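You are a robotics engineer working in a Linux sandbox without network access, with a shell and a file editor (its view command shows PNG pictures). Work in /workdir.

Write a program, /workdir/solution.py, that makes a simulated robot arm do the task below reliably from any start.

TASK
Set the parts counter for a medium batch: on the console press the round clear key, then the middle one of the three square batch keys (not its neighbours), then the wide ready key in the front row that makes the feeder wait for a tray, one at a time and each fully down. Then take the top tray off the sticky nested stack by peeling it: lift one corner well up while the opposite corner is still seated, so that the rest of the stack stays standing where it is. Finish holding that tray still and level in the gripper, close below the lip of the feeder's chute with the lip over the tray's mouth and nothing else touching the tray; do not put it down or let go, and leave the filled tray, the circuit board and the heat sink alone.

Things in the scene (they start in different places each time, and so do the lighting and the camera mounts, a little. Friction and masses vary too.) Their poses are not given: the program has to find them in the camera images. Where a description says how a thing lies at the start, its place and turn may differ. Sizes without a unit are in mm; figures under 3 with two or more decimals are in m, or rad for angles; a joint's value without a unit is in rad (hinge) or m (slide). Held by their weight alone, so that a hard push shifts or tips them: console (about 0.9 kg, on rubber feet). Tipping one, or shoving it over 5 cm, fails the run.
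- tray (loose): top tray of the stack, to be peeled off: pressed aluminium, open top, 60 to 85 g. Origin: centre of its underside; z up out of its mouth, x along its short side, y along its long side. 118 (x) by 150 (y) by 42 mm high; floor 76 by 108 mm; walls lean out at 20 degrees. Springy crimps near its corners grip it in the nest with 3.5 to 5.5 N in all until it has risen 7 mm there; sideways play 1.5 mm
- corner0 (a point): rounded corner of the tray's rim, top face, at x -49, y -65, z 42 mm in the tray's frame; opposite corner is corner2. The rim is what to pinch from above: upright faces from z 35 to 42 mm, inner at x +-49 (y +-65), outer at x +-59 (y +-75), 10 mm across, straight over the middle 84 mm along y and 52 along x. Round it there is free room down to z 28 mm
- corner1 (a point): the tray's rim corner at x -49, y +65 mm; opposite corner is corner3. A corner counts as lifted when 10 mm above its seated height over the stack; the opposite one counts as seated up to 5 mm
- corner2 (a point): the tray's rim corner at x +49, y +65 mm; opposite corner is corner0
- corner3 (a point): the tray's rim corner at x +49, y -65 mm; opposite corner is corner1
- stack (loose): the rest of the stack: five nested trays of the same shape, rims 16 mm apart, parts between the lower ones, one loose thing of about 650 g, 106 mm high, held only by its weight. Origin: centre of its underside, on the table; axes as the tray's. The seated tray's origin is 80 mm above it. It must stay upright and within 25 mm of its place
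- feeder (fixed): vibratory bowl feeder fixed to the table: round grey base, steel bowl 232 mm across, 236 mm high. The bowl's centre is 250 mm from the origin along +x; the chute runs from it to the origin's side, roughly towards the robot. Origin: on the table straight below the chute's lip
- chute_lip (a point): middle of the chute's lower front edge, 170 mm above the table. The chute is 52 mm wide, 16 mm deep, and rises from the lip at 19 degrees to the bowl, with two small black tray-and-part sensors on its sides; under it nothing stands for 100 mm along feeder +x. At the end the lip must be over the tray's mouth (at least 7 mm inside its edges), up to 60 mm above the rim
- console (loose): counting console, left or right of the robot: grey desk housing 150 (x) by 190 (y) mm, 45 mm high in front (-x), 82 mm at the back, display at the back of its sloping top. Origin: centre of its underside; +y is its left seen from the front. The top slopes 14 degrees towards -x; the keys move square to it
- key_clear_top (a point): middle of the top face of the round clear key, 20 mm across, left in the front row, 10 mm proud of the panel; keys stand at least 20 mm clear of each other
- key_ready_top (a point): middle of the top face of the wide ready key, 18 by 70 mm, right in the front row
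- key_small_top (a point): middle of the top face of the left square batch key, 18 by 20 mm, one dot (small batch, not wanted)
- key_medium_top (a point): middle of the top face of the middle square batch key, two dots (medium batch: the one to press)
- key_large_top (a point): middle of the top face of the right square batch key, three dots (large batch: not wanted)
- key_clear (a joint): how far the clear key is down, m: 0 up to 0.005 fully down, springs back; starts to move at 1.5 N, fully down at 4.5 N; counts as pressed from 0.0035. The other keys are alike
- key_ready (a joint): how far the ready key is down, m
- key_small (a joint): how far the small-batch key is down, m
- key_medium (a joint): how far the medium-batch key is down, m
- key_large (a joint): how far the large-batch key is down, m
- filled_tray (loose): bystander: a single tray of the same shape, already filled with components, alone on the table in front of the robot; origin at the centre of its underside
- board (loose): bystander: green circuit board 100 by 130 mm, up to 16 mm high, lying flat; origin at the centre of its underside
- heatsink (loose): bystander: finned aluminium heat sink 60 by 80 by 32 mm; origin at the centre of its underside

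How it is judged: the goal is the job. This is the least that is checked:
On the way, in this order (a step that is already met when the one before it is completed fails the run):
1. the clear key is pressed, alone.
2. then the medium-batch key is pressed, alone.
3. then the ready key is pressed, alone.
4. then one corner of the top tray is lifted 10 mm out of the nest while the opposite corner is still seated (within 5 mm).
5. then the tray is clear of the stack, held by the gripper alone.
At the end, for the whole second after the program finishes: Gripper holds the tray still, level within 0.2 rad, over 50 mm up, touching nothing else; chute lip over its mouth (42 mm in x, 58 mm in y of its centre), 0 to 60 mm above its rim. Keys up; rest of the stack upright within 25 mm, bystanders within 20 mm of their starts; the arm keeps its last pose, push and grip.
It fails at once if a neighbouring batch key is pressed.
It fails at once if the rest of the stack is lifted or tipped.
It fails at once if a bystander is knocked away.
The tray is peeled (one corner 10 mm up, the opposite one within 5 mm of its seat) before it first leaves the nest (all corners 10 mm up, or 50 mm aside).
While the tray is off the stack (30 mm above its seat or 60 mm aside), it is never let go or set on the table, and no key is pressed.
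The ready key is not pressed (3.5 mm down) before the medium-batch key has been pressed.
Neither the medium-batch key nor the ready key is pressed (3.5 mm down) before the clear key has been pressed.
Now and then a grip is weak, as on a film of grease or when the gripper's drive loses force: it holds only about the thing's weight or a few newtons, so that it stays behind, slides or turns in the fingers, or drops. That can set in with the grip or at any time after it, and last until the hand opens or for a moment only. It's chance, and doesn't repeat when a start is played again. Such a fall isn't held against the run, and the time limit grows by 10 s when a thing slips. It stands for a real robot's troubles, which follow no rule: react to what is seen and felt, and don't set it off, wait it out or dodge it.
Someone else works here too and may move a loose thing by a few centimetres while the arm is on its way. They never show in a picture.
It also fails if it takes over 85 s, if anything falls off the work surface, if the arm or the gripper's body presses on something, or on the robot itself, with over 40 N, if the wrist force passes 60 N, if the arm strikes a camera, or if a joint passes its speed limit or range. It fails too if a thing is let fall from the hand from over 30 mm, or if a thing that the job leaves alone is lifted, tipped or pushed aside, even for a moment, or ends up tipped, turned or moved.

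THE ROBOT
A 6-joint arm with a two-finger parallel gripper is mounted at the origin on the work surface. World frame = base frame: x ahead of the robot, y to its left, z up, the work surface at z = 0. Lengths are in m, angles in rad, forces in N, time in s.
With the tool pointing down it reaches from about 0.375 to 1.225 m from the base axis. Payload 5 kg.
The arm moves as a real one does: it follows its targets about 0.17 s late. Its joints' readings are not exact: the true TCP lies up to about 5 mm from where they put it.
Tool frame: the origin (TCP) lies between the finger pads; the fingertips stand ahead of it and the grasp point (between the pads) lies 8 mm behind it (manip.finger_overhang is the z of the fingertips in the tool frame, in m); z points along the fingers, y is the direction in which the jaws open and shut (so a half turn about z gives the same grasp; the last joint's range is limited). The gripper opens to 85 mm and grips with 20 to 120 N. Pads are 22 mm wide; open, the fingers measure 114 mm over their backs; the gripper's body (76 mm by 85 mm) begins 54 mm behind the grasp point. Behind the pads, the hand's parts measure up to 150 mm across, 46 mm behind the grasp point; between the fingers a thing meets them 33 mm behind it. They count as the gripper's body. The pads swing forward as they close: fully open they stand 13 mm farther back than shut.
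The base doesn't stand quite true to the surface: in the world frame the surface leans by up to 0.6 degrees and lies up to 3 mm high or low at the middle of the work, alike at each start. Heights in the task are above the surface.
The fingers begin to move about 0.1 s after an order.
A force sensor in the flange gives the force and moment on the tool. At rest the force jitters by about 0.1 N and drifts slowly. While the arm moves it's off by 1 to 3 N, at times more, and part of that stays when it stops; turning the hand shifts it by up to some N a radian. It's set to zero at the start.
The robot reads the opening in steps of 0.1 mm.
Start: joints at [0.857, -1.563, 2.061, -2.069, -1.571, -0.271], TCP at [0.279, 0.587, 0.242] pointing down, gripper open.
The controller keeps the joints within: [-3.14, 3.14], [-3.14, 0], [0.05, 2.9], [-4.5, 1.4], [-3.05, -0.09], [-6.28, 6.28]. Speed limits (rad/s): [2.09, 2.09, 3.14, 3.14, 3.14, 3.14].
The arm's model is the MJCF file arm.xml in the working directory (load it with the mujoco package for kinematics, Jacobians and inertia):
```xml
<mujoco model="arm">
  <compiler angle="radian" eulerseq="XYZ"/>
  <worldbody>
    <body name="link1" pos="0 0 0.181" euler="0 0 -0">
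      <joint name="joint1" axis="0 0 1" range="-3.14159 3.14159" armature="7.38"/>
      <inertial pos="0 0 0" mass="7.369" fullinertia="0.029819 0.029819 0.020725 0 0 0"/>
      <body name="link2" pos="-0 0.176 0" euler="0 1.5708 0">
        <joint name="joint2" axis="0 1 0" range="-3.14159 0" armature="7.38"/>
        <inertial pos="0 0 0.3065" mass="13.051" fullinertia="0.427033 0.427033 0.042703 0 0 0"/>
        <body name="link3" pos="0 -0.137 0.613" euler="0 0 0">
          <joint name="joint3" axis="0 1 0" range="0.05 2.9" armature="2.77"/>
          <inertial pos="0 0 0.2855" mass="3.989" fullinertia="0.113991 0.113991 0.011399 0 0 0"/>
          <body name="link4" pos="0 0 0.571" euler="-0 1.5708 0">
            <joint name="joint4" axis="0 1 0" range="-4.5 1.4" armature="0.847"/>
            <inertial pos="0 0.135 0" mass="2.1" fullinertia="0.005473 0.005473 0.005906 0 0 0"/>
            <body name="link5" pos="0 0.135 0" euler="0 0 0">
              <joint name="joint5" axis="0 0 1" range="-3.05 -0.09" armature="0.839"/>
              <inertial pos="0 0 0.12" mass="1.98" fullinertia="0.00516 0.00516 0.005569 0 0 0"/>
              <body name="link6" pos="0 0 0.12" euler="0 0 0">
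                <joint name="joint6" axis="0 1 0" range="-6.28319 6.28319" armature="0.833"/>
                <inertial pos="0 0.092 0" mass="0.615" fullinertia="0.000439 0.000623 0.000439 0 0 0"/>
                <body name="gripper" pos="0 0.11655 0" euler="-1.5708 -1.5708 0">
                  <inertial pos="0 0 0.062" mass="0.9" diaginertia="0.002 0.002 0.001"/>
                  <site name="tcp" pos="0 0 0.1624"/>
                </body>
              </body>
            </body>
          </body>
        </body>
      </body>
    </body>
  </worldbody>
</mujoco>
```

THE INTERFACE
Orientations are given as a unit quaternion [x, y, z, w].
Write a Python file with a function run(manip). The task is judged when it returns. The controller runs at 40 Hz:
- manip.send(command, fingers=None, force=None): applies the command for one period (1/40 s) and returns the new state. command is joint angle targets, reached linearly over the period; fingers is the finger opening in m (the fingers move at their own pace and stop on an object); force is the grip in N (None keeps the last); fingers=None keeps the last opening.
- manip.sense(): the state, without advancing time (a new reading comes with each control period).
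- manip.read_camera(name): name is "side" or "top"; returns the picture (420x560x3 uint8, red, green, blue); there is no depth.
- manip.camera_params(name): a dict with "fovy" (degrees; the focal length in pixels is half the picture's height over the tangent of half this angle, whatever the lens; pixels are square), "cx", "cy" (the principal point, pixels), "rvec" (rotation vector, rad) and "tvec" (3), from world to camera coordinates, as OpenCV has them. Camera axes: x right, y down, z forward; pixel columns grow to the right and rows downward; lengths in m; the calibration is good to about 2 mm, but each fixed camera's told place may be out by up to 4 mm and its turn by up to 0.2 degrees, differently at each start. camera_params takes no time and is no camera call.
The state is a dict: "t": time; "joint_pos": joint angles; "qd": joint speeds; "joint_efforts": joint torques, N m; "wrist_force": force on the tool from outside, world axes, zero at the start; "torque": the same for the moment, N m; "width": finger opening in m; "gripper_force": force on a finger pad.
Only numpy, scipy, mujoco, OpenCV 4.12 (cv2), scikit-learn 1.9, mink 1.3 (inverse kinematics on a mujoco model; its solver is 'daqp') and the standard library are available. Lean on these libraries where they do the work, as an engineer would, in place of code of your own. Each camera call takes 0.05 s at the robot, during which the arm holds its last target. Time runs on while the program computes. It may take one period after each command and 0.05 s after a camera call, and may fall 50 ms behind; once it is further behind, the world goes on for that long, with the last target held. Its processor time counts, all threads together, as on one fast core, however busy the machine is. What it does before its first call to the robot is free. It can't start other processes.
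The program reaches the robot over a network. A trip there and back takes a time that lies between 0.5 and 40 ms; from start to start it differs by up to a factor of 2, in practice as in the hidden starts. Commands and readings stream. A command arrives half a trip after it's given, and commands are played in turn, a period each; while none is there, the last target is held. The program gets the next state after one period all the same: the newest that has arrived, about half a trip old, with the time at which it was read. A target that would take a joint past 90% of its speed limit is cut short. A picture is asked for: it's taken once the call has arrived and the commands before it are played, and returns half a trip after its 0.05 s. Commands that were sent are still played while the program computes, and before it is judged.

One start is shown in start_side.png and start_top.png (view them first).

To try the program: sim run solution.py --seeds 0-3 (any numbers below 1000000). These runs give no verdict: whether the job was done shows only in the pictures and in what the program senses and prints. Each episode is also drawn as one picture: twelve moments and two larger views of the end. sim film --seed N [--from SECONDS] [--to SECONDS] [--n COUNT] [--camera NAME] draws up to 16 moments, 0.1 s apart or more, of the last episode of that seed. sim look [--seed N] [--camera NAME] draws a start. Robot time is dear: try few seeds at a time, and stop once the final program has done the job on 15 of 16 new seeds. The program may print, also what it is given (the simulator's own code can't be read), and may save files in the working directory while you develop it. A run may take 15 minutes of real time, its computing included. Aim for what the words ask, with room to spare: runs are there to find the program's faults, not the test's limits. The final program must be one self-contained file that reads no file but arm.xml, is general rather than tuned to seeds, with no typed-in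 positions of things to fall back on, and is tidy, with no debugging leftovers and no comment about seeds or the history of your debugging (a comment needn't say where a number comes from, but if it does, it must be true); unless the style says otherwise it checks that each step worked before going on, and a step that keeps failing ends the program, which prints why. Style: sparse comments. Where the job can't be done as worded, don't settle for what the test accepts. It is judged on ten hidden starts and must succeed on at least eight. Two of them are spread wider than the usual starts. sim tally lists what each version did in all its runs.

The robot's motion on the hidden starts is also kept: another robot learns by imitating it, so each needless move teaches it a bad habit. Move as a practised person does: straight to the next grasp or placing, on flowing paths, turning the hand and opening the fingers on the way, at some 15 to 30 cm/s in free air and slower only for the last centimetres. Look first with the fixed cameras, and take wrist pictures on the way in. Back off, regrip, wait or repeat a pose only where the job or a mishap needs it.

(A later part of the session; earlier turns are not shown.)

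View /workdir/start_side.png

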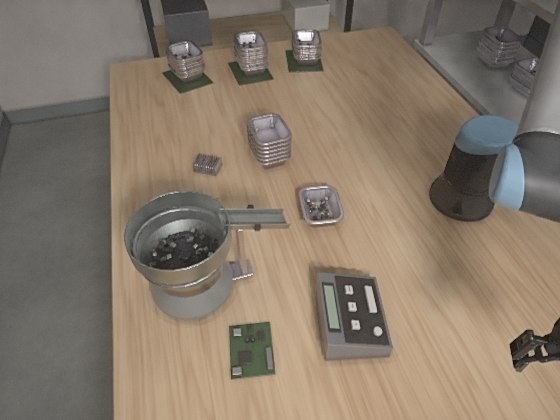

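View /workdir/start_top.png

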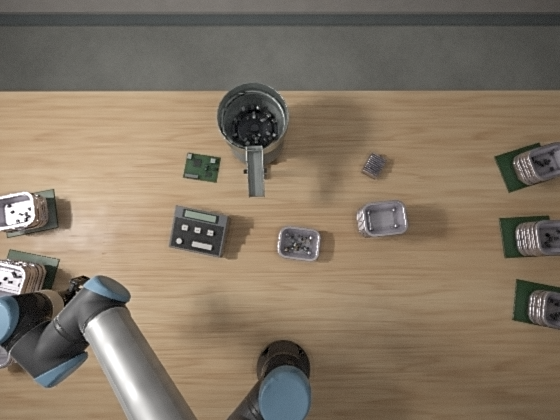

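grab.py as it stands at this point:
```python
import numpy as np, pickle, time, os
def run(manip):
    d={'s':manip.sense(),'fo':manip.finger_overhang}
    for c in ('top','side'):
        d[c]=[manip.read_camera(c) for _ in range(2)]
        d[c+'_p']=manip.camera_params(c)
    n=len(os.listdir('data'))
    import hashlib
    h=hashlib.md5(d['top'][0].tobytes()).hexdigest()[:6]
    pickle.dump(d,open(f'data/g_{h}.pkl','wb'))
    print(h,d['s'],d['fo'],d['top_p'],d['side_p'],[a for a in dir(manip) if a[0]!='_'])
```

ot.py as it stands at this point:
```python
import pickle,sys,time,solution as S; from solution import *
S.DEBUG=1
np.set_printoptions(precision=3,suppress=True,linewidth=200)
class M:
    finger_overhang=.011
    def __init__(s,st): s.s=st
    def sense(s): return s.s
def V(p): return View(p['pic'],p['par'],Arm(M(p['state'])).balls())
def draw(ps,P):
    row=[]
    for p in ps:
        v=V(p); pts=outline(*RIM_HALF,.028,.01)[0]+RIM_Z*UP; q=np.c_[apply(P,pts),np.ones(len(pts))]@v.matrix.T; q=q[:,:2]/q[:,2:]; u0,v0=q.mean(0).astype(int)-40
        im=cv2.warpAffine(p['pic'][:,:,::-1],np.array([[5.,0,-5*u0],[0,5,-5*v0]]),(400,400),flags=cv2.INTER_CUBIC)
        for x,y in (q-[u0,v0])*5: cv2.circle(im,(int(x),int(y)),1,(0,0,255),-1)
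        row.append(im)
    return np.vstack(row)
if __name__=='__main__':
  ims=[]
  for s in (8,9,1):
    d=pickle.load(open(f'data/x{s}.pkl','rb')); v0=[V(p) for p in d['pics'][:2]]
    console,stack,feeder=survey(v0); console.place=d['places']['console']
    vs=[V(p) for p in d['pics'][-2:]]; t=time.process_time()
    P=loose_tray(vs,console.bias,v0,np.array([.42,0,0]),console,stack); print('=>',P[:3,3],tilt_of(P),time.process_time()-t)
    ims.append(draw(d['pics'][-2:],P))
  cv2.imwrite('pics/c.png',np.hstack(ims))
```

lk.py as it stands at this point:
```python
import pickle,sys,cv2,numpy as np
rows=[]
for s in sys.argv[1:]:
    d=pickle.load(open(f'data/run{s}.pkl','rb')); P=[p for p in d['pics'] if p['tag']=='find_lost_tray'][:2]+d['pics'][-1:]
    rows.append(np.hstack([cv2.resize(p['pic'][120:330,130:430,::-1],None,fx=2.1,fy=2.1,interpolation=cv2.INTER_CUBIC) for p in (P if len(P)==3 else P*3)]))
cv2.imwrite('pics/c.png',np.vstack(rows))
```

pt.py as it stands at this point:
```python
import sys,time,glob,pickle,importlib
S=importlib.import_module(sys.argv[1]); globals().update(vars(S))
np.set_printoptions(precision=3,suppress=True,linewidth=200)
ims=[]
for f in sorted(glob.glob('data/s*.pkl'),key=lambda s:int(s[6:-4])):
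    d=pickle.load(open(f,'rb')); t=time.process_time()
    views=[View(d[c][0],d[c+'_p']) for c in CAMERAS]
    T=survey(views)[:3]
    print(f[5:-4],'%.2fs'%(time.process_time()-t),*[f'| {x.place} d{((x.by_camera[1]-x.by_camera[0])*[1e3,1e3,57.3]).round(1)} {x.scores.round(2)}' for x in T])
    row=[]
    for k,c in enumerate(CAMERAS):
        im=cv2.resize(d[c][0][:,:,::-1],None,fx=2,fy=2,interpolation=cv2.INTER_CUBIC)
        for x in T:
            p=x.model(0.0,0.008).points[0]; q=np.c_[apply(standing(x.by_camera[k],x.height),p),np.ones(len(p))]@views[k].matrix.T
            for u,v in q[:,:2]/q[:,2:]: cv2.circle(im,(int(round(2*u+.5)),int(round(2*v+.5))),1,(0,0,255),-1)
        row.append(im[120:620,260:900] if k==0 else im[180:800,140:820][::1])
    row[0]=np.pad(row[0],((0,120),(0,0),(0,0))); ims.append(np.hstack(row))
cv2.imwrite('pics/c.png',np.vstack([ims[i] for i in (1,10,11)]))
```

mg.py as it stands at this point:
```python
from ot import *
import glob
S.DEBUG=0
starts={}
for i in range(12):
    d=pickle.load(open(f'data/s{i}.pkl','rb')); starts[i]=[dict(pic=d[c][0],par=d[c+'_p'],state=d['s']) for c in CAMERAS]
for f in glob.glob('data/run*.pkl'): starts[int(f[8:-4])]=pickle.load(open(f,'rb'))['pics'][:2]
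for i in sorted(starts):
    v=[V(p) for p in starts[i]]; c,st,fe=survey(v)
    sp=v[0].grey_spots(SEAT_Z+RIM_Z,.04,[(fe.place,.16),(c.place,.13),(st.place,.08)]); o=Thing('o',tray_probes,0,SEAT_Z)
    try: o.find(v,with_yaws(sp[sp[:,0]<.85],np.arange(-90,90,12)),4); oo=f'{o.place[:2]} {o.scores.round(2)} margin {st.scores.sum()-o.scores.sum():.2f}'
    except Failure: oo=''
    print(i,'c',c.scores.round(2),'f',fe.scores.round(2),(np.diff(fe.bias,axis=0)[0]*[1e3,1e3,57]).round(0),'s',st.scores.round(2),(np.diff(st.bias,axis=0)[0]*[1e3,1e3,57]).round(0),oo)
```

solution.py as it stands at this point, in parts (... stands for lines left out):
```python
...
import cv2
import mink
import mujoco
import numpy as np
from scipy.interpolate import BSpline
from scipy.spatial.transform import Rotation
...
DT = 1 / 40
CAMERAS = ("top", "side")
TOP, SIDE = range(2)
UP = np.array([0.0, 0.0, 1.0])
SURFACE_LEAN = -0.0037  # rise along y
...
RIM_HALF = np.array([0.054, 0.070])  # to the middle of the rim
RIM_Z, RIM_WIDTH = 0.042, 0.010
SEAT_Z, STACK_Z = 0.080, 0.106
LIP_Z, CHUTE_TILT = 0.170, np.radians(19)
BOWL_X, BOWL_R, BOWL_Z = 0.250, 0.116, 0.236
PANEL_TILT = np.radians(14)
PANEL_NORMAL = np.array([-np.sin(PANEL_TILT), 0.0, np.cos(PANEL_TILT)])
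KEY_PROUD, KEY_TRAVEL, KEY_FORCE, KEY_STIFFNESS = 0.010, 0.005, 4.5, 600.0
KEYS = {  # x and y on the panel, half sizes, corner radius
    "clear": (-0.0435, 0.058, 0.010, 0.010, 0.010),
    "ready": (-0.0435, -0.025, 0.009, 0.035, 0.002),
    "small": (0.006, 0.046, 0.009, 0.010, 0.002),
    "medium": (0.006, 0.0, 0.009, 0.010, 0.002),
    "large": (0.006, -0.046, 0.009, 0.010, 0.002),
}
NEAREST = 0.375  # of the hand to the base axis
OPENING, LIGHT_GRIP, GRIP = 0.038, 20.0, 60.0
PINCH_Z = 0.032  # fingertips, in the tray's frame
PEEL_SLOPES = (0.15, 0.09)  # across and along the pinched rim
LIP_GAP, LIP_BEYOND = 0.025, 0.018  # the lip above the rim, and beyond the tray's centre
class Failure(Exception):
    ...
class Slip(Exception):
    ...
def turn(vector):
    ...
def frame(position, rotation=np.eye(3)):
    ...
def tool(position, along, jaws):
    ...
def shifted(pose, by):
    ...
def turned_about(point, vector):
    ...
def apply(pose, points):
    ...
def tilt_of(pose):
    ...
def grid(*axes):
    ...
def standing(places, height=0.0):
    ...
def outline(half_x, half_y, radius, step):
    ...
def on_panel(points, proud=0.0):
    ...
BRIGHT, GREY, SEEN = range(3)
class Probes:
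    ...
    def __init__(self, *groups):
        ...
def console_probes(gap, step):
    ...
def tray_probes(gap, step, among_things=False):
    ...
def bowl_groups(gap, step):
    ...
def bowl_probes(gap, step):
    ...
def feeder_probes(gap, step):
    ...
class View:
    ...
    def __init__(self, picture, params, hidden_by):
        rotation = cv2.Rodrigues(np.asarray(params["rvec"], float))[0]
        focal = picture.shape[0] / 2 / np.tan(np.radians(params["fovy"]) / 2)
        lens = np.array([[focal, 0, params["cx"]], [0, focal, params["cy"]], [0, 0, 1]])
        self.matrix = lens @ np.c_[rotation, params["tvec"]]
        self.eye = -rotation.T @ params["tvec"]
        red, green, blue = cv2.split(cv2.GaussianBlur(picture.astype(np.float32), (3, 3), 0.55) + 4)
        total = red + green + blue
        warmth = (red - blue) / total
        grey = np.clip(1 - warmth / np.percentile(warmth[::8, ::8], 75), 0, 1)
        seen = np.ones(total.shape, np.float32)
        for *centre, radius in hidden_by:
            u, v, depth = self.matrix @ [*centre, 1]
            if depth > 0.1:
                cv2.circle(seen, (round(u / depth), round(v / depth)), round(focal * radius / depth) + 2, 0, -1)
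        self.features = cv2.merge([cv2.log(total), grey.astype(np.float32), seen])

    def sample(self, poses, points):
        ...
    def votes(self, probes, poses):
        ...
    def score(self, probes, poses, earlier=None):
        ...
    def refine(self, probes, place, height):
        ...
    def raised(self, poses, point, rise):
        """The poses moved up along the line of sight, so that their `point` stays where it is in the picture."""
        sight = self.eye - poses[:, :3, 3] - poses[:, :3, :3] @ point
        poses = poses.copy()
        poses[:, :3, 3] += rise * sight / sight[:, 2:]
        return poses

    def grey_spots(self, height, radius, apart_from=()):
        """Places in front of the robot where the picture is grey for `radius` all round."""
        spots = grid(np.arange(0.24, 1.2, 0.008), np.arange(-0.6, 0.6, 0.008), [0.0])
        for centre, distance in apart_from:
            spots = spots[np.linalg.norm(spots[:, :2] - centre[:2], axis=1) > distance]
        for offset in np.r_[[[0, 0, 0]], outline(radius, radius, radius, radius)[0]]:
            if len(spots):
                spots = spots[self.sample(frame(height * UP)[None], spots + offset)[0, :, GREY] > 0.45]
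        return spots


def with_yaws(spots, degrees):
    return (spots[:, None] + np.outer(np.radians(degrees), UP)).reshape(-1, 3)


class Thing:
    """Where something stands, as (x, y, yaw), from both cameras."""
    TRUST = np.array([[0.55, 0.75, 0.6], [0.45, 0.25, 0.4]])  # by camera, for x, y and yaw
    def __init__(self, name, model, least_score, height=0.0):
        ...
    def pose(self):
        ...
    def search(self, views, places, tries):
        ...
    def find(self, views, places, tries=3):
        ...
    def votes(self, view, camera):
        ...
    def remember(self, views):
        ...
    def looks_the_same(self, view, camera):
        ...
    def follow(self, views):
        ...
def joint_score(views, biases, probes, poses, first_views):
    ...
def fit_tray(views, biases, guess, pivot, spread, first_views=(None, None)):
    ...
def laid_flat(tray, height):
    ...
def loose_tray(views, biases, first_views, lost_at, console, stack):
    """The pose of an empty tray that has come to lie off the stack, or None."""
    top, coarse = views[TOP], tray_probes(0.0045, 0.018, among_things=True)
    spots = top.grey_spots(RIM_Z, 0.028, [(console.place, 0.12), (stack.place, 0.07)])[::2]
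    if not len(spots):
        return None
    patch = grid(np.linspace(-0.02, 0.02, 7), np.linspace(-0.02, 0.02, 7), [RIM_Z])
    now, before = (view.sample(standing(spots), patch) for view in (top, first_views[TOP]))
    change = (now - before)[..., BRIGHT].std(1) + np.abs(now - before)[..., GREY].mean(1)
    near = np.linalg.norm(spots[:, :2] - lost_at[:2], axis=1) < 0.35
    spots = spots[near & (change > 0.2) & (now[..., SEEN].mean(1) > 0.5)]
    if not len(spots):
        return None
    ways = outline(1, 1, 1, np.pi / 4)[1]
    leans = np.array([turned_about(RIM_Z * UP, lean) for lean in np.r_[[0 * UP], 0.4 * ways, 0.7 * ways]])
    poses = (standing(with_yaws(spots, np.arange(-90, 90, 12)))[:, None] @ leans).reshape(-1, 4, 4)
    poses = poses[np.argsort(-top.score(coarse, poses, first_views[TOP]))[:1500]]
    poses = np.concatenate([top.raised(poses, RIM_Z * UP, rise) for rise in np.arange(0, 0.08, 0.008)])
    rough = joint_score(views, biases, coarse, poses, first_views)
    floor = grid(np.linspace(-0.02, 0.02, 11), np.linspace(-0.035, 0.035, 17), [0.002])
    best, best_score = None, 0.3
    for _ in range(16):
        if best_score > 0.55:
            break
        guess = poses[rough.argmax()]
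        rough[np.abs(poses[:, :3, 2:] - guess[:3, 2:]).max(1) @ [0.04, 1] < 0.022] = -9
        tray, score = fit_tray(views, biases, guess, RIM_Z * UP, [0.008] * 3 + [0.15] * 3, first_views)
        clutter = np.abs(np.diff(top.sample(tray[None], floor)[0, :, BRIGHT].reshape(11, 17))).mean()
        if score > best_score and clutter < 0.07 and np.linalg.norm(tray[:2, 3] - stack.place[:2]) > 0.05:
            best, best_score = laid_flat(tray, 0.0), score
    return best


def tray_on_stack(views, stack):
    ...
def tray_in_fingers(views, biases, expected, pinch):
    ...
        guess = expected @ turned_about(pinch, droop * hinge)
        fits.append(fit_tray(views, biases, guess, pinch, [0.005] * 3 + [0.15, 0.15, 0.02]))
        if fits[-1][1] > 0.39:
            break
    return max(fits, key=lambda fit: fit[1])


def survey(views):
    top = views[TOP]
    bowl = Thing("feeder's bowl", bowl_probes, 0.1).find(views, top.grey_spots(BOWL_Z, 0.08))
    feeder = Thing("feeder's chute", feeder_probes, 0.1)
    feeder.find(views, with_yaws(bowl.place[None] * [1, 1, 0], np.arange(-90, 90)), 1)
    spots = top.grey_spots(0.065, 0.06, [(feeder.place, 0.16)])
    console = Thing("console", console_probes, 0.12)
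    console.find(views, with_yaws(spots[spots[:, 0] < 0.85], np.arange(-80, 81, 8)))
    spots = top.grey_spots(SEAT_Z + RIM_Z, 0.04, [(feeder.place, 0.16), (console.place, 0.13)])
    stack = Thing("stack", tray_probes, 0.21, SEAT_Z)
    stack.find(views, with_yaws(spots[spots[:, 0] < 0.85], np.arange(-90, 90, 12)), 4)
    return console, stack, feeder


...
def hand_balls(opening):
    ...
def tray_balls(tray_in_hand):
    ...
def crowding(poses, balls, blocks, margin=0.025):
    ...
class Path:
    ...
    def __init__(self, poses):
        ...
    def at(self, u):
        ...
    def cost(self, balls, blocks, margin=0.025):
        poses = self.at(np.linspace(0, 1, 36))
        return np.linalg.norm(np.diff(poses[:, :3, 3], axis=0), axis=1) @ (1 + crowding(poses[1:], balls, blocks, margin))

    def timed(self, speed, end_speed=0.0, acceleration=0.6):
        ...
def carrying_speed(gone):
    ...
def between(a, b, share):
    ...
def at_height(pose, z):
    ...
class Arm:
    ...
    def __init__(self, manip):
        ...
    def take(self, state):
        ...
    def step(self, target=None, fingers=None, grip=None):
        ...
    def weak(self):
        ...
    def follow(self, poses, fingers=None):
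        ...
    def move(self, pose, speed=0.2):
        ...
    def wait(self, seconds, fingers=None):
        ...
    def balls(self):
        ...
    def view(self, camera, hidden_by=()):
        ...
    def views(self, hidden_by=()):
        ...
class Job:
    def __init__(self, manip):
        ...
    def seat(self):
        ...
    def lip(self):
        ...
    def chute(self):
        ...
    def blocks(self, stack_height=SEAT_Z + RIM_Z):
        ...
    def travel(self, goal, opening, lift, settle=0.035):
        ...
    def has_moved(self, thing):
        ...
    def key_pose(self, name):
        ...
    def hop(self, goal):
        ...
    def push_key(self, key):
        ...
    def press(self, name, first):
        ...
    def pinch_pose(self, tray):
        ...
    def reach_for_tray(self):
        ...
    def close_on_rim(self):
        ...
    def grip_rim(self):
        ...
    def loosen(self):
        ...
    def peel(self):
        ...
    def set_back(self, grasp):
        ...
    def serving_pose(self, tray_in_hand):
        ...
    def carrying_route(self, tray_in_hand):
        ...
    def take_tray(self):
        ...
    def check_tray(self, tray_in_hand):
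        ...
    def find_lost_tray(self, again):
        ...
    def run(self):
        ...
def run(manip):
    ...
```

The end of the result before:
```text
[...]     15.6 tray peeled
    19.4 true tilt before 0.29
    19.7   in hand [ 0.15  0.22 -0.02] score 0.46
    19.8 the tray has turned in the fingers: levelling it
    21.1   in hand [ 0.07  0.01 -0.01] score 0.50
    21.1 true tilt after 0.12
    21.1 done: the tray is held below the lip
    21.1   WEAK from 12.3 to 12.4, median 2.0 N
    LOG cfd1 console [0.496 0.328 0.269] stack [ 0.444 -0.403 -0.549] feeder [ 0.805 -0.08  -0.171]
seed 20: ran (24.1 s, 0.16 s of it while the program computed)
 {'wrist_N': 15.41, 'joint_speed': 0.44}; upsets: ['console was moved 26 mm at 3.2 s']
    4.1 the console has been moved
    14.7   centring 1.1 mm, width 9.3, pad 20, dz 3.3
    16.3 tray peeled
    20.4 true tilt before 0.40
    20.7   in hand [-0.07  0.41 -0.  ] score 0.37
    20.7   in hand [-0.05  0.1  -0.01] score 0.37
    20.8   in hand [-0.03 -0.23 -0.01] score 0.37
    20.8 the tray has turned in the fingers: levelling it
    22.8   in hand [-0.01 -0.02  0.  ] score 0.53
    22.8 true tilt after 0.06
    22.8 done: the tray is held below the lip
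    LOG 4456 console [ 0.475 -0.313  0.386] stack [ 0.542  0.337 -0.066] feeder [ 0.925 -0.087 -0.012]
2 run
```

```bash
cd /workdir; python - <<'E'
s=open('solution.py').read()
s=s.replace('''        return np.linalg.norm(np.diff(poses[:, :3, 3], axis=0), axis=1) @ (1 + crowding(poses[1:], balls, blocks, margin))
''','''        lengths = np.linalg.norm(np.diff(poses[:, :3, 3], axis=0), axis=1)
        return lengths @ (1 + crowding(poses[1:], balls, blocks, margin))
''')
open('solution.py','w').write(s)
E
awk 'length>120' solution.py; sim run solution.py --seeds 1000-1007 > f1.txt 2>&1; grep -v "printed:\|drawn" f1.txt | sed 's/  peaks.*limit)://' | tr -s ' ' | tr '\n' '|' | sed 's/|seed/\nseed/g'; echo; grep drawn f1.txt
```

```text
seed 1000: ran (18.17 s, 0.19 s of it while the program computed)| {'wrist_N': 16.34, 'joint_speed': 0.32}; upsets: ['console was moved 30 mm at 1.1 s']| the console has been moved| clear key pressed| medium key pressed| ready key pressed| tray peeled| done: the tray is held below the lip
seed 1001: ran (18.3 s, 0.14 s of it while the program computed)| {'wrist_N': 15.61, 'joint_speed': 0.37}; upsets: ['console was moved 31 mm at 1.5 s']| the console has been moved| clear key pressed| medium key pressed| ready key pressed| tray peeled| done: the tray is held below the lip
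seed 1002: ran (19.56 s, 0.17 s of it while the program computed)| {'wrist_N': 16.5, 'joint_speed': 0.37}| clear key pressed| medium key pressed| ready key pressed| tray peeled| done: the tray is held below the lip
seed 1003: ran (21.74 s, 0.15 s of it while the program computed)| {'wrist_N': 15.68, 'joint_speed': 0.3}; upsets: ['console was moved 34 mm at 1.2 s']| the console has been moved| clear key pressed| medium key pressed| ready key pressed| the grip is weak: gripping again| the grip is weak: gripping again| tray peeled| done: the tray is held below the lip
seed 1004: ran (23.02 s, 0.14 s of it while the program computed)| {'wrist_N': 16.58, 'joint_speed': 0.4}; upsets: ['console was moved 32 mm at 3.1 s']| the console has been moved| clear key pressed| medium key pressed| ready key pressed| the grip is weak: gripping again| tray peeled| done: the tray is held below the lip
seed 1005: ran (21.71 s, 0.13 s of it while the program computed)| {'wrist_N': 16.82, 'joint_speed': 0.4}| clear key pressed| medium key pressed| ready key pressed| the grip is weak: gripping again| tray peeled| done: the tray is held below the lip
seed 1006: ran (18.72 s, 0.2 s of it while the program computed)| {'wrist_N': 15.84, 'joint_speed': 0.35}; upsets: ['console was moved 27 mm at 1.5 s']| the console has been moved| clear key pressed| medium key pressed| ready key pressed| tray peeled| done: the tray is held below the lip
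seed 1007: ran (1.47 s, 0.06 s of it while the program computed)| {'wrist_N': 0.04, 'joint_speed': 0.0}| stopped: the console is not in the pictures|8 run|
seed 1000 drawn, picture: /workdir/pics/film_55_1000.png
seed 1001 drawn, picture: /workdir/pics/film_55_1001.png
seed 1002 drawn, picture: /workdir/pics/film_55_1002.png
seed 1003 drawn, picture: /workdir/pics/film_55_1003.png
seed 1004 drawn, picture: /workdir/pics/film_55_1004.png
seed 1005 drawn, picture: /workdir/pics/film_55_1005.png
seed 1006 drawn, picture: /workdir/pics/film_55_1006.png
```

```bash
cd /workdir; sim run grab.py --seeds 1007 >/dev/null; mv data/g_*.pkl data/s1007.pkl; cat > d1.py <<'E'
from ot import *
d=pickle.load(open('data/s1007.pkl','rb')); v=[V(dict(pic=d[c][0],par=d[c+'_p'],state=d['s'])) for c in CAMERAS]
cv2.imwrite('pics/c.png',cv2.resize(np.vstack([np.hstack([d[c][0][:,:,::-1] for c in CAMERAS]),np.hstack([np.repeat((x.features[...,1:2]*255).astype(np.uint8),3,2) for x in v])]),None,fx=1.5,fy=1.5))
E
python d1.py
```

View /workdir/pics/c.png

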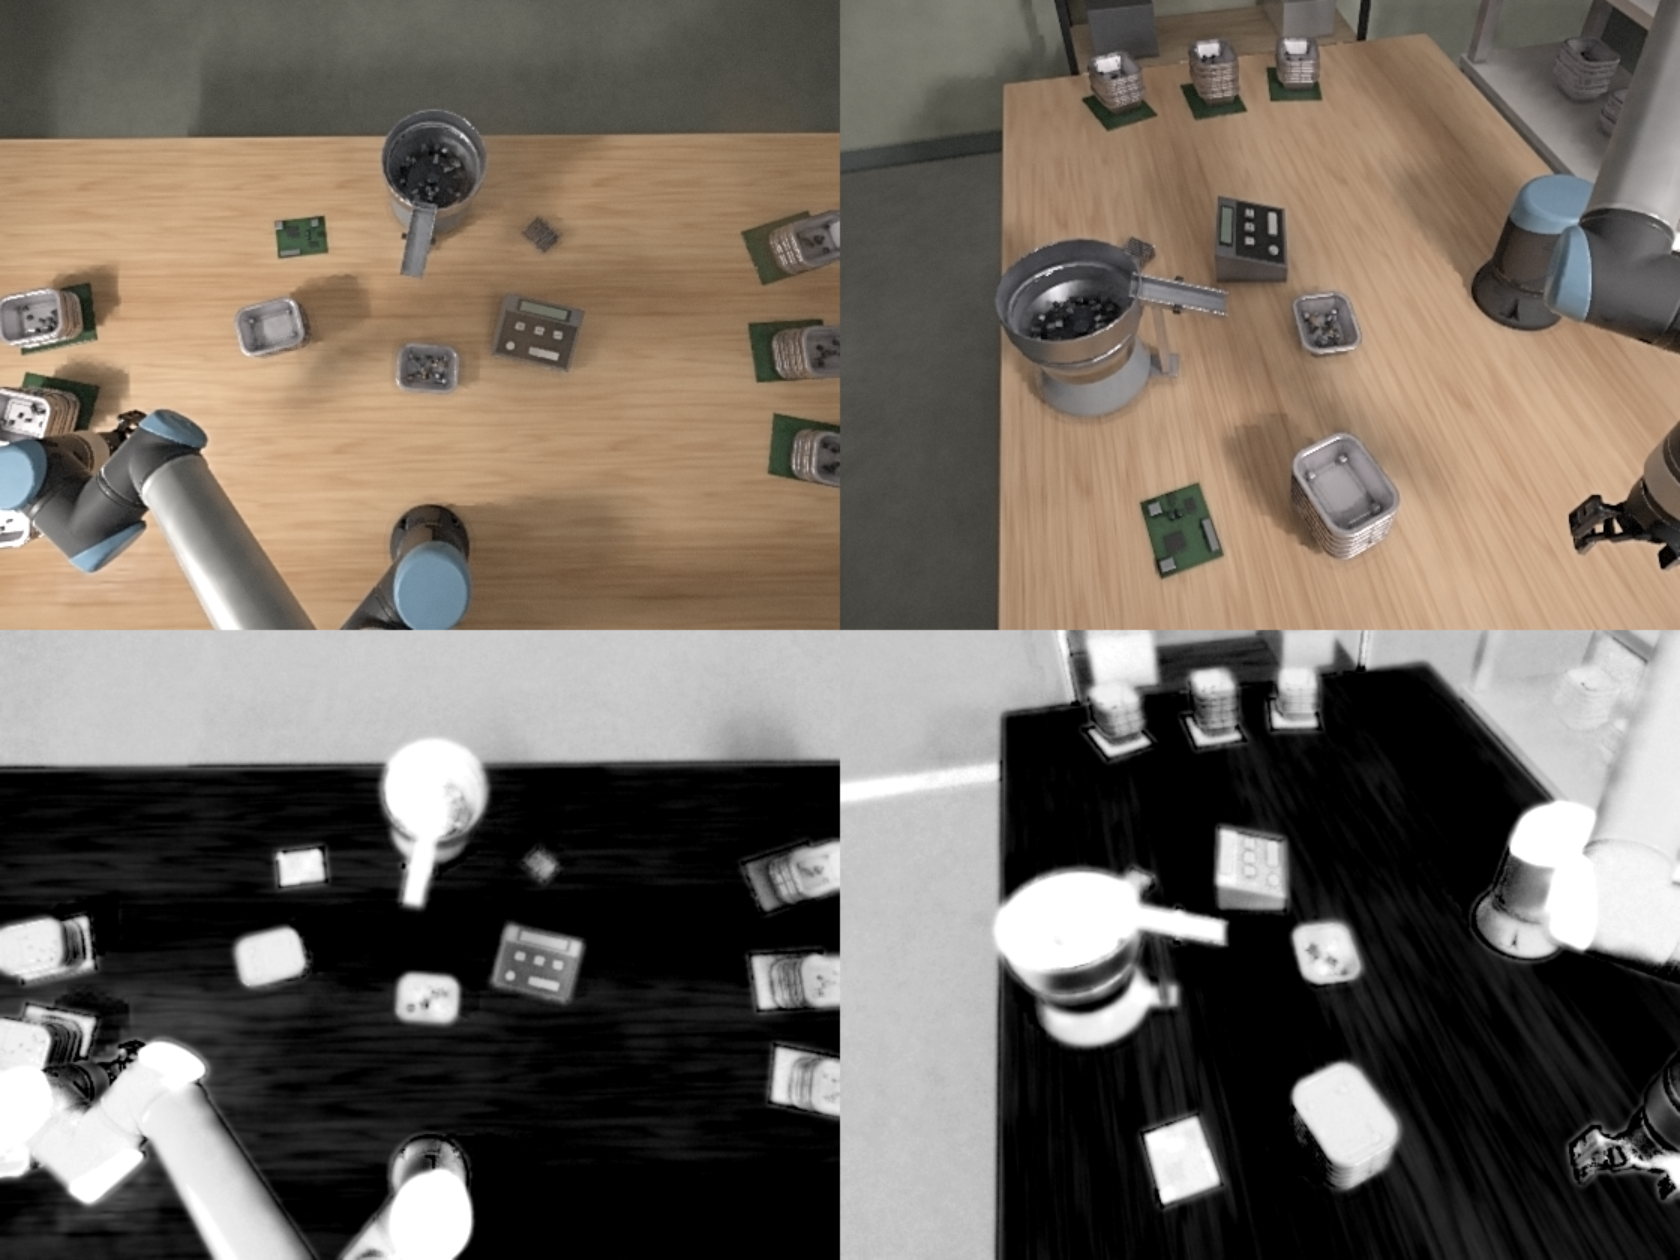

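```bash
cd /workdir; sim run grab.py --seeds 100-131 > g.txt 2>&1; python - <<'E'
import re,os
t=open('/workdir/g.txt').read()
for s,h in re.findall(r'seed (\d+): ran.*?printed:\s+(\w{6}) ',t,re.S): os.replace(f'/workdir/data/g_{h}.pkl',f'/workdir/data/s{s}.pkl')
s=open('/workdir/solution.py').read()
s=s.replace('''        grey = np.clip(1 - warmth / np.percentile(warmth[::8, ::8], 75), 0, 1)
''','''        grey = np.clip(1 - warmth / np.float32(np.percentile(warmth[::8, ::8], 75)), 0, 1)
        greyest_nearby = cv2.blur(cv2.dilate(cv2.blur(grey, (7, 7)), np.ones((25, 25))), (11, 11))
        grey = np.minimum(grey / np.maximum(greyest_nearby, 0.5), 1)  # haze on a lens tints things like the wood
''').replace("grey.astype(np.float32), seen","grey, seen")
a=s.index('    def grey_spots'); b=s.index('def with_yaws')
s=s[:a].rstrip()+'''


def grey_spots(views, height, radius, apart_from=()):
    """Places in front of the robot that one of the views shows grey for `radius` all round."""
    spots = grid(np.arange(0.24, 1.1, 0.008), np.arange(-0.6, 0.6, 0.008), [0.0])
    keep = np.ones((len(views), len(spots)), bool)
    for offset in np.r_[[0 * UP], outline(radius, radius, radius, radius)[0]]:
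        keep &= [view.sample(frame(height * UP)[None], spots + offset)[0, :, GREY] > 0.45 for view in views]
    for centre, distance in apart_from:
        keep &= np.linalg.norm(spots[:, :2] - centre[:2], axis=1) > distance
    return spots[keep.any(0)]


'''+s[b:]
s=s.replace("top.grey_spots(RIM_Z","grey_spots([top], RIM_Z").replace("top.grey_spots(","grey_spots(views, ").replace("def survey(views):\n    top = views[TOP]\n","def survey(views):\n")
open('/workdir/solution.py','w').write(s)
E
cat > sm.py <<'E'
from ot import *
import glob
starts={}
for f in glob.glob('data/s*.pkl'):
    d=pickle.load(open(f,'rb')); starts[int(f[6:-4])]=[dict(pic=d[c][0],par=d[c+'_p'],state=d['s']) for c in CAMERAS]
for f in glob.glob('data/run*.pkl'): starts[int(f[8:-4])]=pickle.load(open(f,'rb'))['pics'][:2]
def smudge(p,pt,al):
    v=V(p); q=v.matrix@[*pt,1]; u,w=q[:2]/q[2]; im=p['pic'].astype(np.float32); yy,xx=np.mgrid[:420,:560]
    a=al*np.exp(-((xx-u)**2+(yy-w)**2)/(2*45**2))[...,None]; bl=cv2.resize(cv2.GaussianBlur(im[::4,::4],(0,0),10),(560,420))
    return dict(p,pic=(im*(1-a)+a*bl).astype(np.uint8))
ims=[];bad=0;n=0
for i in sorted(starts):
    v=[V(p) for p in starts[i]]; t=time.process_time(); T=survey(v); t=time.process_time()-t; c,st,fe=T
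    msg=''
    for k in(0,1):
        for j,pt in enumerate([[*c.place[:2],.06],[*st.place[:2],.12],apply(fe.pose,np.array([-.2,0,.18]))]):
            if len(sys.argv)<2: continue
            vv=list(v); vv[k]=V(smudge(starts[i][k],pt,float(sys.argv[1]))); n+=1
            try:
                U=survey(vv); e=max(np.linalg.norm(apply(a.pose,o)-apply(b.pose,o)) for a,b,o in zip(T,U,np.array([[-.04,.05,0],[-.054,0,0],[-.25,0,0]])))
                if e>.006: msg+=f' [{k}{j} {e*1e3:.0f}mm]'; bad+=e>.012
            except Failure as f: msg+=f' [{k}{j} {f}]'; bad+=1
    if len(sys.argv)<2 or msg: print(i,'%.2f'%t,'c',c.place.round(2),c.scores.round(2),'f',fe.place.round(2),fe.scores.round(2),'s',st.place.round(2),st.scores.round(2),msg)
    im=starts[i][0]['pic'][:,:,::-1].copy()
    for x in T:
        p=x.coarse.points.mean(0); q=np.c_[apply(x.pose,p),np.ones(len(p))]@v[0].matrix.T
        for a,b in q[:,:2]/q[:,2:]: im[int(round(b)),int(round(a))]=(0,0,255)
    if i>=100: ims.append(im[70:300,110:460])
print('bad',bad,'of',n)
ims+=[ims[0]*0]*(-len(ims)%5)
if len(sys.argv)<2: cv2.imwrite('pics/c.png',np.vstack([np.hstack(ims[r:r+5]) for r in range(0,len(ims),5)]))
E
export OPENBLAS_NUM_THREADS=1; python sm.py 0.55 > sm.txt & python sm.py; wait; cat sm.txt
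```

View /workdir/pics/c.png

```text
0 0.27 c [0.5  0.33 0.18] [0.47 0.62] f [ 0.89 -0.12 -0.2 ] [0.26 0.25] s [ 0.53 -0.31 -0.57] [0.43 0.18] 
1 0.29 c [ 0.5   0.27 -0.07] [0.45 0.56] f [0.75 0.1  0.17] [0.31 0.26] s [ 0.55 -0.26  0.38] [0.45 0.26] 
2 0.27 c [ 0.49  0.31 -0.36] [0.48 0.6 ] f [0.85 0.05 0.02] [0.24 0.27] s [ 0.6  -0.24 -0.3 ] [0.41 0.23] 
3 0.24 c [ 0.51  0.27 -0.27] [0.46 0.61] f [0.91 0.07 0.04] [0.26 0.26] s [ 0.52 -0.22  0.12] [0.48 0.22] 
4 0.27 c [ 0.52  0.3  -0.26] [0.43 0.53] f [0.78 0.07 0.02] [0.26 0.19] s [ 0.52 -0.36  0.18] [0.43 0.15] 
5 0.25 c [ 0.47 -0.3  -0.36] [0.49 0.5 ] f [0.93 0.01 0.01] [0.28 0.28] s [ 0.46  0.26 -0.47] [0.51 0.38] 
6 0.24 c [ 0.53 -0.29 -0.14] [0.42 0.49] f [ 0.9  -0.01 -0.1 ] [0.25 0.26] s [0.5  0.28 0.65] [0.39 0.47] 
7 0.25 c [0.52 0.29 0.26] [0.47 0.52] f [ 0.91  0.06 -0.17] [0.22 0.3 ] s [ 0.53 -0.34 -0.36] [0.4  0.18] 
8 0.24 c [ 0.52 -0.31 -0.1 ] [0.46 0.36] f [0.86 0.14 0.12] [0.25 0.32] s [0.47 0.35 0.06] [0.45 0.44] 
9 0.31 c [ 0.52 -0.26  0.33] [0.47 0.3 ] f [0.91 0.02 0.08] [0.24 0.24] s [ 0.55  0.22 -0.86] [0.46 0.43] 
10 0.23 c [0.5  0.33 0.27] [0.43 0.47] f [ 0.8  -0.08 -0.17] [0.29 0.23] s [ 0.44 -0.4  -0.55] [0.41 0.15] 
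11 0.28 c [ 0.48 -0.27 -0.3 ] [0.44 0.38] f [0.76 0.09 0.  ] [0.29 0.21] s [0.57 0.23 0.12] [0.5  0.44] 
12 0.28 c [ 0.53  0.32 -0.31] [0.5  0.59] f [ 0.74  0.13 -0.09] [0.32 0.26] s [ 0.42 -0.4  -0.  ] [0.46 0.15] 
13 0.32 c [ 0.53  0.33 -0.4 ] [0.42 0.63] f [ 0.84 -0.08 -0.07] [0.25 0.28] s [ 0.49 -0.37  0.31] [0.49 0.19] 
14 0.29 c [ 0.51 -0.29  0.17] [0.54 0.42] f [ 0.94 -0.07 -0.06] [0.27 0.26] s [ 0.56  0.22 -0.41] [0.57 0.31] 
15 0.26 c [ 0.5  -0.32 -0.12] [0.44 0.46] f [ 0.83 -0.12 -0.2 ] [0.24 0.28] s [0.44 0.3  0.15] [0.56 0.46] 
16 0.26 c [0.47 0.31 0.28] [0.44 0.58] f [0.92 0.01 0.03] [0.26 0.3 ] s [ 0.6  -0.23  0.67] [0.48 0.24] 
17 0.25 c [ 0.48 -0.3   0.09] [0.38 0.43] f [ 0.88 -0.1  -0.07] [0.24 0.24] s [0.45 0.3  0.31] [0.53 0.54] 
18 0.20 c [ 0.53 -0.29  0.06] [0.49 0.46] f [ 0.91 -0.12 -0.39] [0.25 0.28] s [0.59 0.23 0.18] [0.49 0.46] 
19 0.18 c [ 0.49 -0.28  0.03] [0.43 0.44] f [ 0.85 -0.07 -0.17] [0.25 0.24] s [0.48 0.41 0.27] [0.58 0.43] 
20 0.16 c [ 0.5  -0.33  0.39] [0.35 0.32] f [ 0.92 -0.09 -0.01] [0.23 0.24] s [ 0.54  0.34 -0.07] [0.57 0.47] 
21 0.17 c [ 0.51 -0.26 -0.31] [0.42 0.47] f [ 0.85  0.06 -0.1 ] [0.25 0.3 ] s [0.53 0.33 0.11] [0.58 0.58] 
100 0.23 c [ 0.53 -0.29  0.33] [0.38 0.39] f [ 0.78 -0.08 -0.34] [0.3  0.26] s [ 0.55  0.15 -0.22] [0.38 0.53] 
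101 0.19 c [ 0.53  0.28 -0.11] [0.4  0.57] f [ 0.87 -0.11 -0.09] [0.24 0.21] s [ 0.46 -0.27  0.15] [0.43 0.22] 
102 0.17 c [0.53 0.28 0.05] [0.37 0.51] f [ 0.88  0.04 -0.08] [0.23 0.23] s [ 0.47 -0.4  -0.46] [0.34 0.16] 
103 0.16 c [ 0.52 -0.32  0.13] [0.49 0.42] f [ 0.9  -0.04  0.22] [0.21 0.21] s [ 0.54  0.24 -0.1 ] [0.43 0.4 ] 
104 0.29 c [ 0.49 -0.28 -0.07] [0.55 0.48] f [ 0.82 -0.04 -0.21] [0.26 0.26] s [0.55 0.31 0.  ] [0.55 0.44] 
105 0.23 c [0.51 0.28 0.03] [0.43 0.58] f [ 0.94 -0.05 -0.02] [0.25 0.23] s [ 0.5  -0.27  0.37] [0.45 0.2 ] 
106 0.27 c [ 0.53 -0.32 -0.25] [0.5  0.51] f [ 0.84 -0.04  0.09] [0.26 0.23] s [0.45 0.38 0.  ] [0.63 0.53] 
107 0.26 c [0.48 0.31 0.39] [0.47 0.59] f [ 0.85 -0.07 -0.12] [0.26 0.3 ] s [ 0.46 -0.3   0.01] [0.52 0.24] 
108 0.24 c [0.5  0.3  0.31] [0.55 0.6 ] f [ 0.87 -0.1  -0.09] [0.24 0.18] s [ 0.59 -0.22  0.21] [0.41 0.15] 
109 0.29 c [ 0.5  -0.32  0.  ] [0.5  0.44] f [0.77 0.14 0.04] [0.29 0.27] s [ 0.48  0.27 -0.04] [0.54 0.35] 
110 0.27 c [ 0.48 -0.27  0.16] [0.44 0.41] f [0.85 0.02 0.12] [0.27 0.29] s [ 0.55  0.25 -0.41] [0.43 0.41] 
111 0.29 c [ 0.52 -0.33  0.37] [0.47 0.34] f [0.79 0.05 0.26] [0.3  0.25] s [0.56 0.2  0.21] [0.44 0.47] 
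112 0.28 c [ 0.47 -0.29 -0.19] [0.47 0.48] f [ 0.79  0.06 -0.08] [0.27 0.23] s [0.58 0.28 0.46] [0.44 0.49] 
113 0.24 c [ 0.48  0.31 -0.26] [0.42 0.59] f [ 0.9  -0.05  0.12] [0.23 0.23] s [ 0.46 -0.34 -0.09] [0.38 0.2 ] 
114 0.30 c [ 0.5  -0.29  0.01] [0.54 0.46] f [0.76 0.06 0.33] [0.28 0.2 ] s [ 0.49  0.17 -0.64] [0.5  0.36] 
115 0.27 c [ 0.48  0.29 -0.08] [0.33 0.51] f [ 0.85 -0.01  0.12] [0.26 0.23] s [ 0.52 -0.36 -0.59] [0.43 0.14] 
116 0.28 c [0.49 0.3  0.04] [0.43 0.57] f [0.79 0.13 0.24] [0.29 0.25] s [ 0.5  -0.18 -0.03] [0.37 0.27] 
117 0.25 c [ 0.48  0.3  -0.09] [0.47 0.53] f [ 0.92 -0.12 -0.14] [0.23 0.21] s [ 0.58 -0.19 -0.09] [0.51 0.26] 
118 0.25 c [0.5  0.32 0.34] [0.49 0.54] f [ 0.91  0.01 -0.22] [0.23 0.3 ] s [ 0.58 -0.24  0.46] [0.46 0.21] 
119 0.25 c [ 0.52 -0.32 -0.39] [0.47 0.51] f [ 0.91 -0.08 -0.25] [0.27 0.28] s [0.53 0.36 0.29] [0.4  0.53] 
120 0.34 c [ 0.51 -0.29 -0.1 ] [0.42 0.41] f [ 0.81 -0.12  0.03] [0.24 0.21] s [ 0.47  0.25 -0.21] [0.52 0.35] 
121 0.28 c [ 0.48  0.26 -0.09] [0.41 0.58] f [0.79 0.04 0.  ] [0.21 0.24] s [ 0.51 -0.2   0.29] [0.39 0.23] 
122 0.23 c [ 0.52 -0.3  -0.34] [0.37 0.52] f [ 0.84 -0.04 -0.1 ] [0.24 0.26] s [0.49 0.3  0.02] [0.53 0.43] 
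123 0.34 c [ 0.52  0.33 -0.18] [0.51 0.64] f [ 0.81 -0.02 -0.1 ] [0.27 0.26] s [ 0.57 -0.21 -0.24] [0.49 0.23] 
124 0.30 c [ 0.51 -0.26  0.07] [0.51 0.46] f [ 0.82 -0.03  0.02] [0.26 0.22] s [ 0.49  0.37 -0.03] [0.63 0.38] 
125 0.28 c [0.49 0.27 0.29] [0.43 0.52] f [0.87 0.08 0.1 ] [0.24 0.29] s [ 0.51 -0.2   0.37] [0.38 0.23] 
126 0.28 c [ 0.48 -0.33  0.35] [0.44 0.35] f [0.76 0.17 0.25] [0.29 0.26] s [ 0.54  0.21 -0.46] [0.44 0.53] 
127 0.27 c [ 0.49 -0.29  0.25] [0.46 0.37] f [0.81 0.02 0.12] [0.29 0.31] s [ 0.53  0.26 -0.08] [0.53 0.41] 
128 0.24 c [ 0.48 -0.29  0.28] [0.49 0.38] f [ 0.9  -0.06 -0.03] [0.24 0.25] s [ 0.47  0.3  -0.31] [0.42 0.32] 
129 0.28 c [ 0.52  0.28 -0.12] [0.41 0.53] f [0.81 0.02 0.17] [0.32 0.21] s [ 0.59 -0.16  0.98] [0.41 0.24] 
130 0.29 c [ 0.52 -0.3   0.  ] [0.47 0.45] f [0.78 0.06 0.17] [0.3  0.28] s [0.46 0.26 0.41] [0.57 0.4 ] 
131 0.25 c [ 0.47 -0.26  0.06] [0.51 0.41] f [ 0.78  0.01 -0.13] [0.3  0.28] s [0.55 0.21 0.21] [0.53 0.37] 
1007 0.19 c [ 0.5  -0.27 -0.24] [0.33 0.47] f [ 0.87 -0.02 -0.19] [0.24 0.3 ] s [0.52 0.36 0.25] [0.44 0.52] 
bad 0 of 0
4 0.17 c [ 0.52  0.3  -0.26] [0.43 0.53] f [0.78 0.07 0.02] [0.26 0.19] s [ 0.52 -0.36  0.18] [0.43 0.15]  [02 8mm]
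109 0.18 c [ 0.5  -0.32  0.  ] [0.5  0.44] f [0.77 0.14 0.04] [0.29 0.27] s [ 0.48  0.27 -0.04] [0.54 0.35]  [11 6mm] [12 7mm]
124 0.25 c [ 0.51 -0.26  0.07] [0.51 0.46] f [ 0.82 -0.03  0.02] [0.26 0.22] s [ 0.49  0.37 -0.03] [0.63 0.38]  [10 7mm]
bad 0 of 330
```

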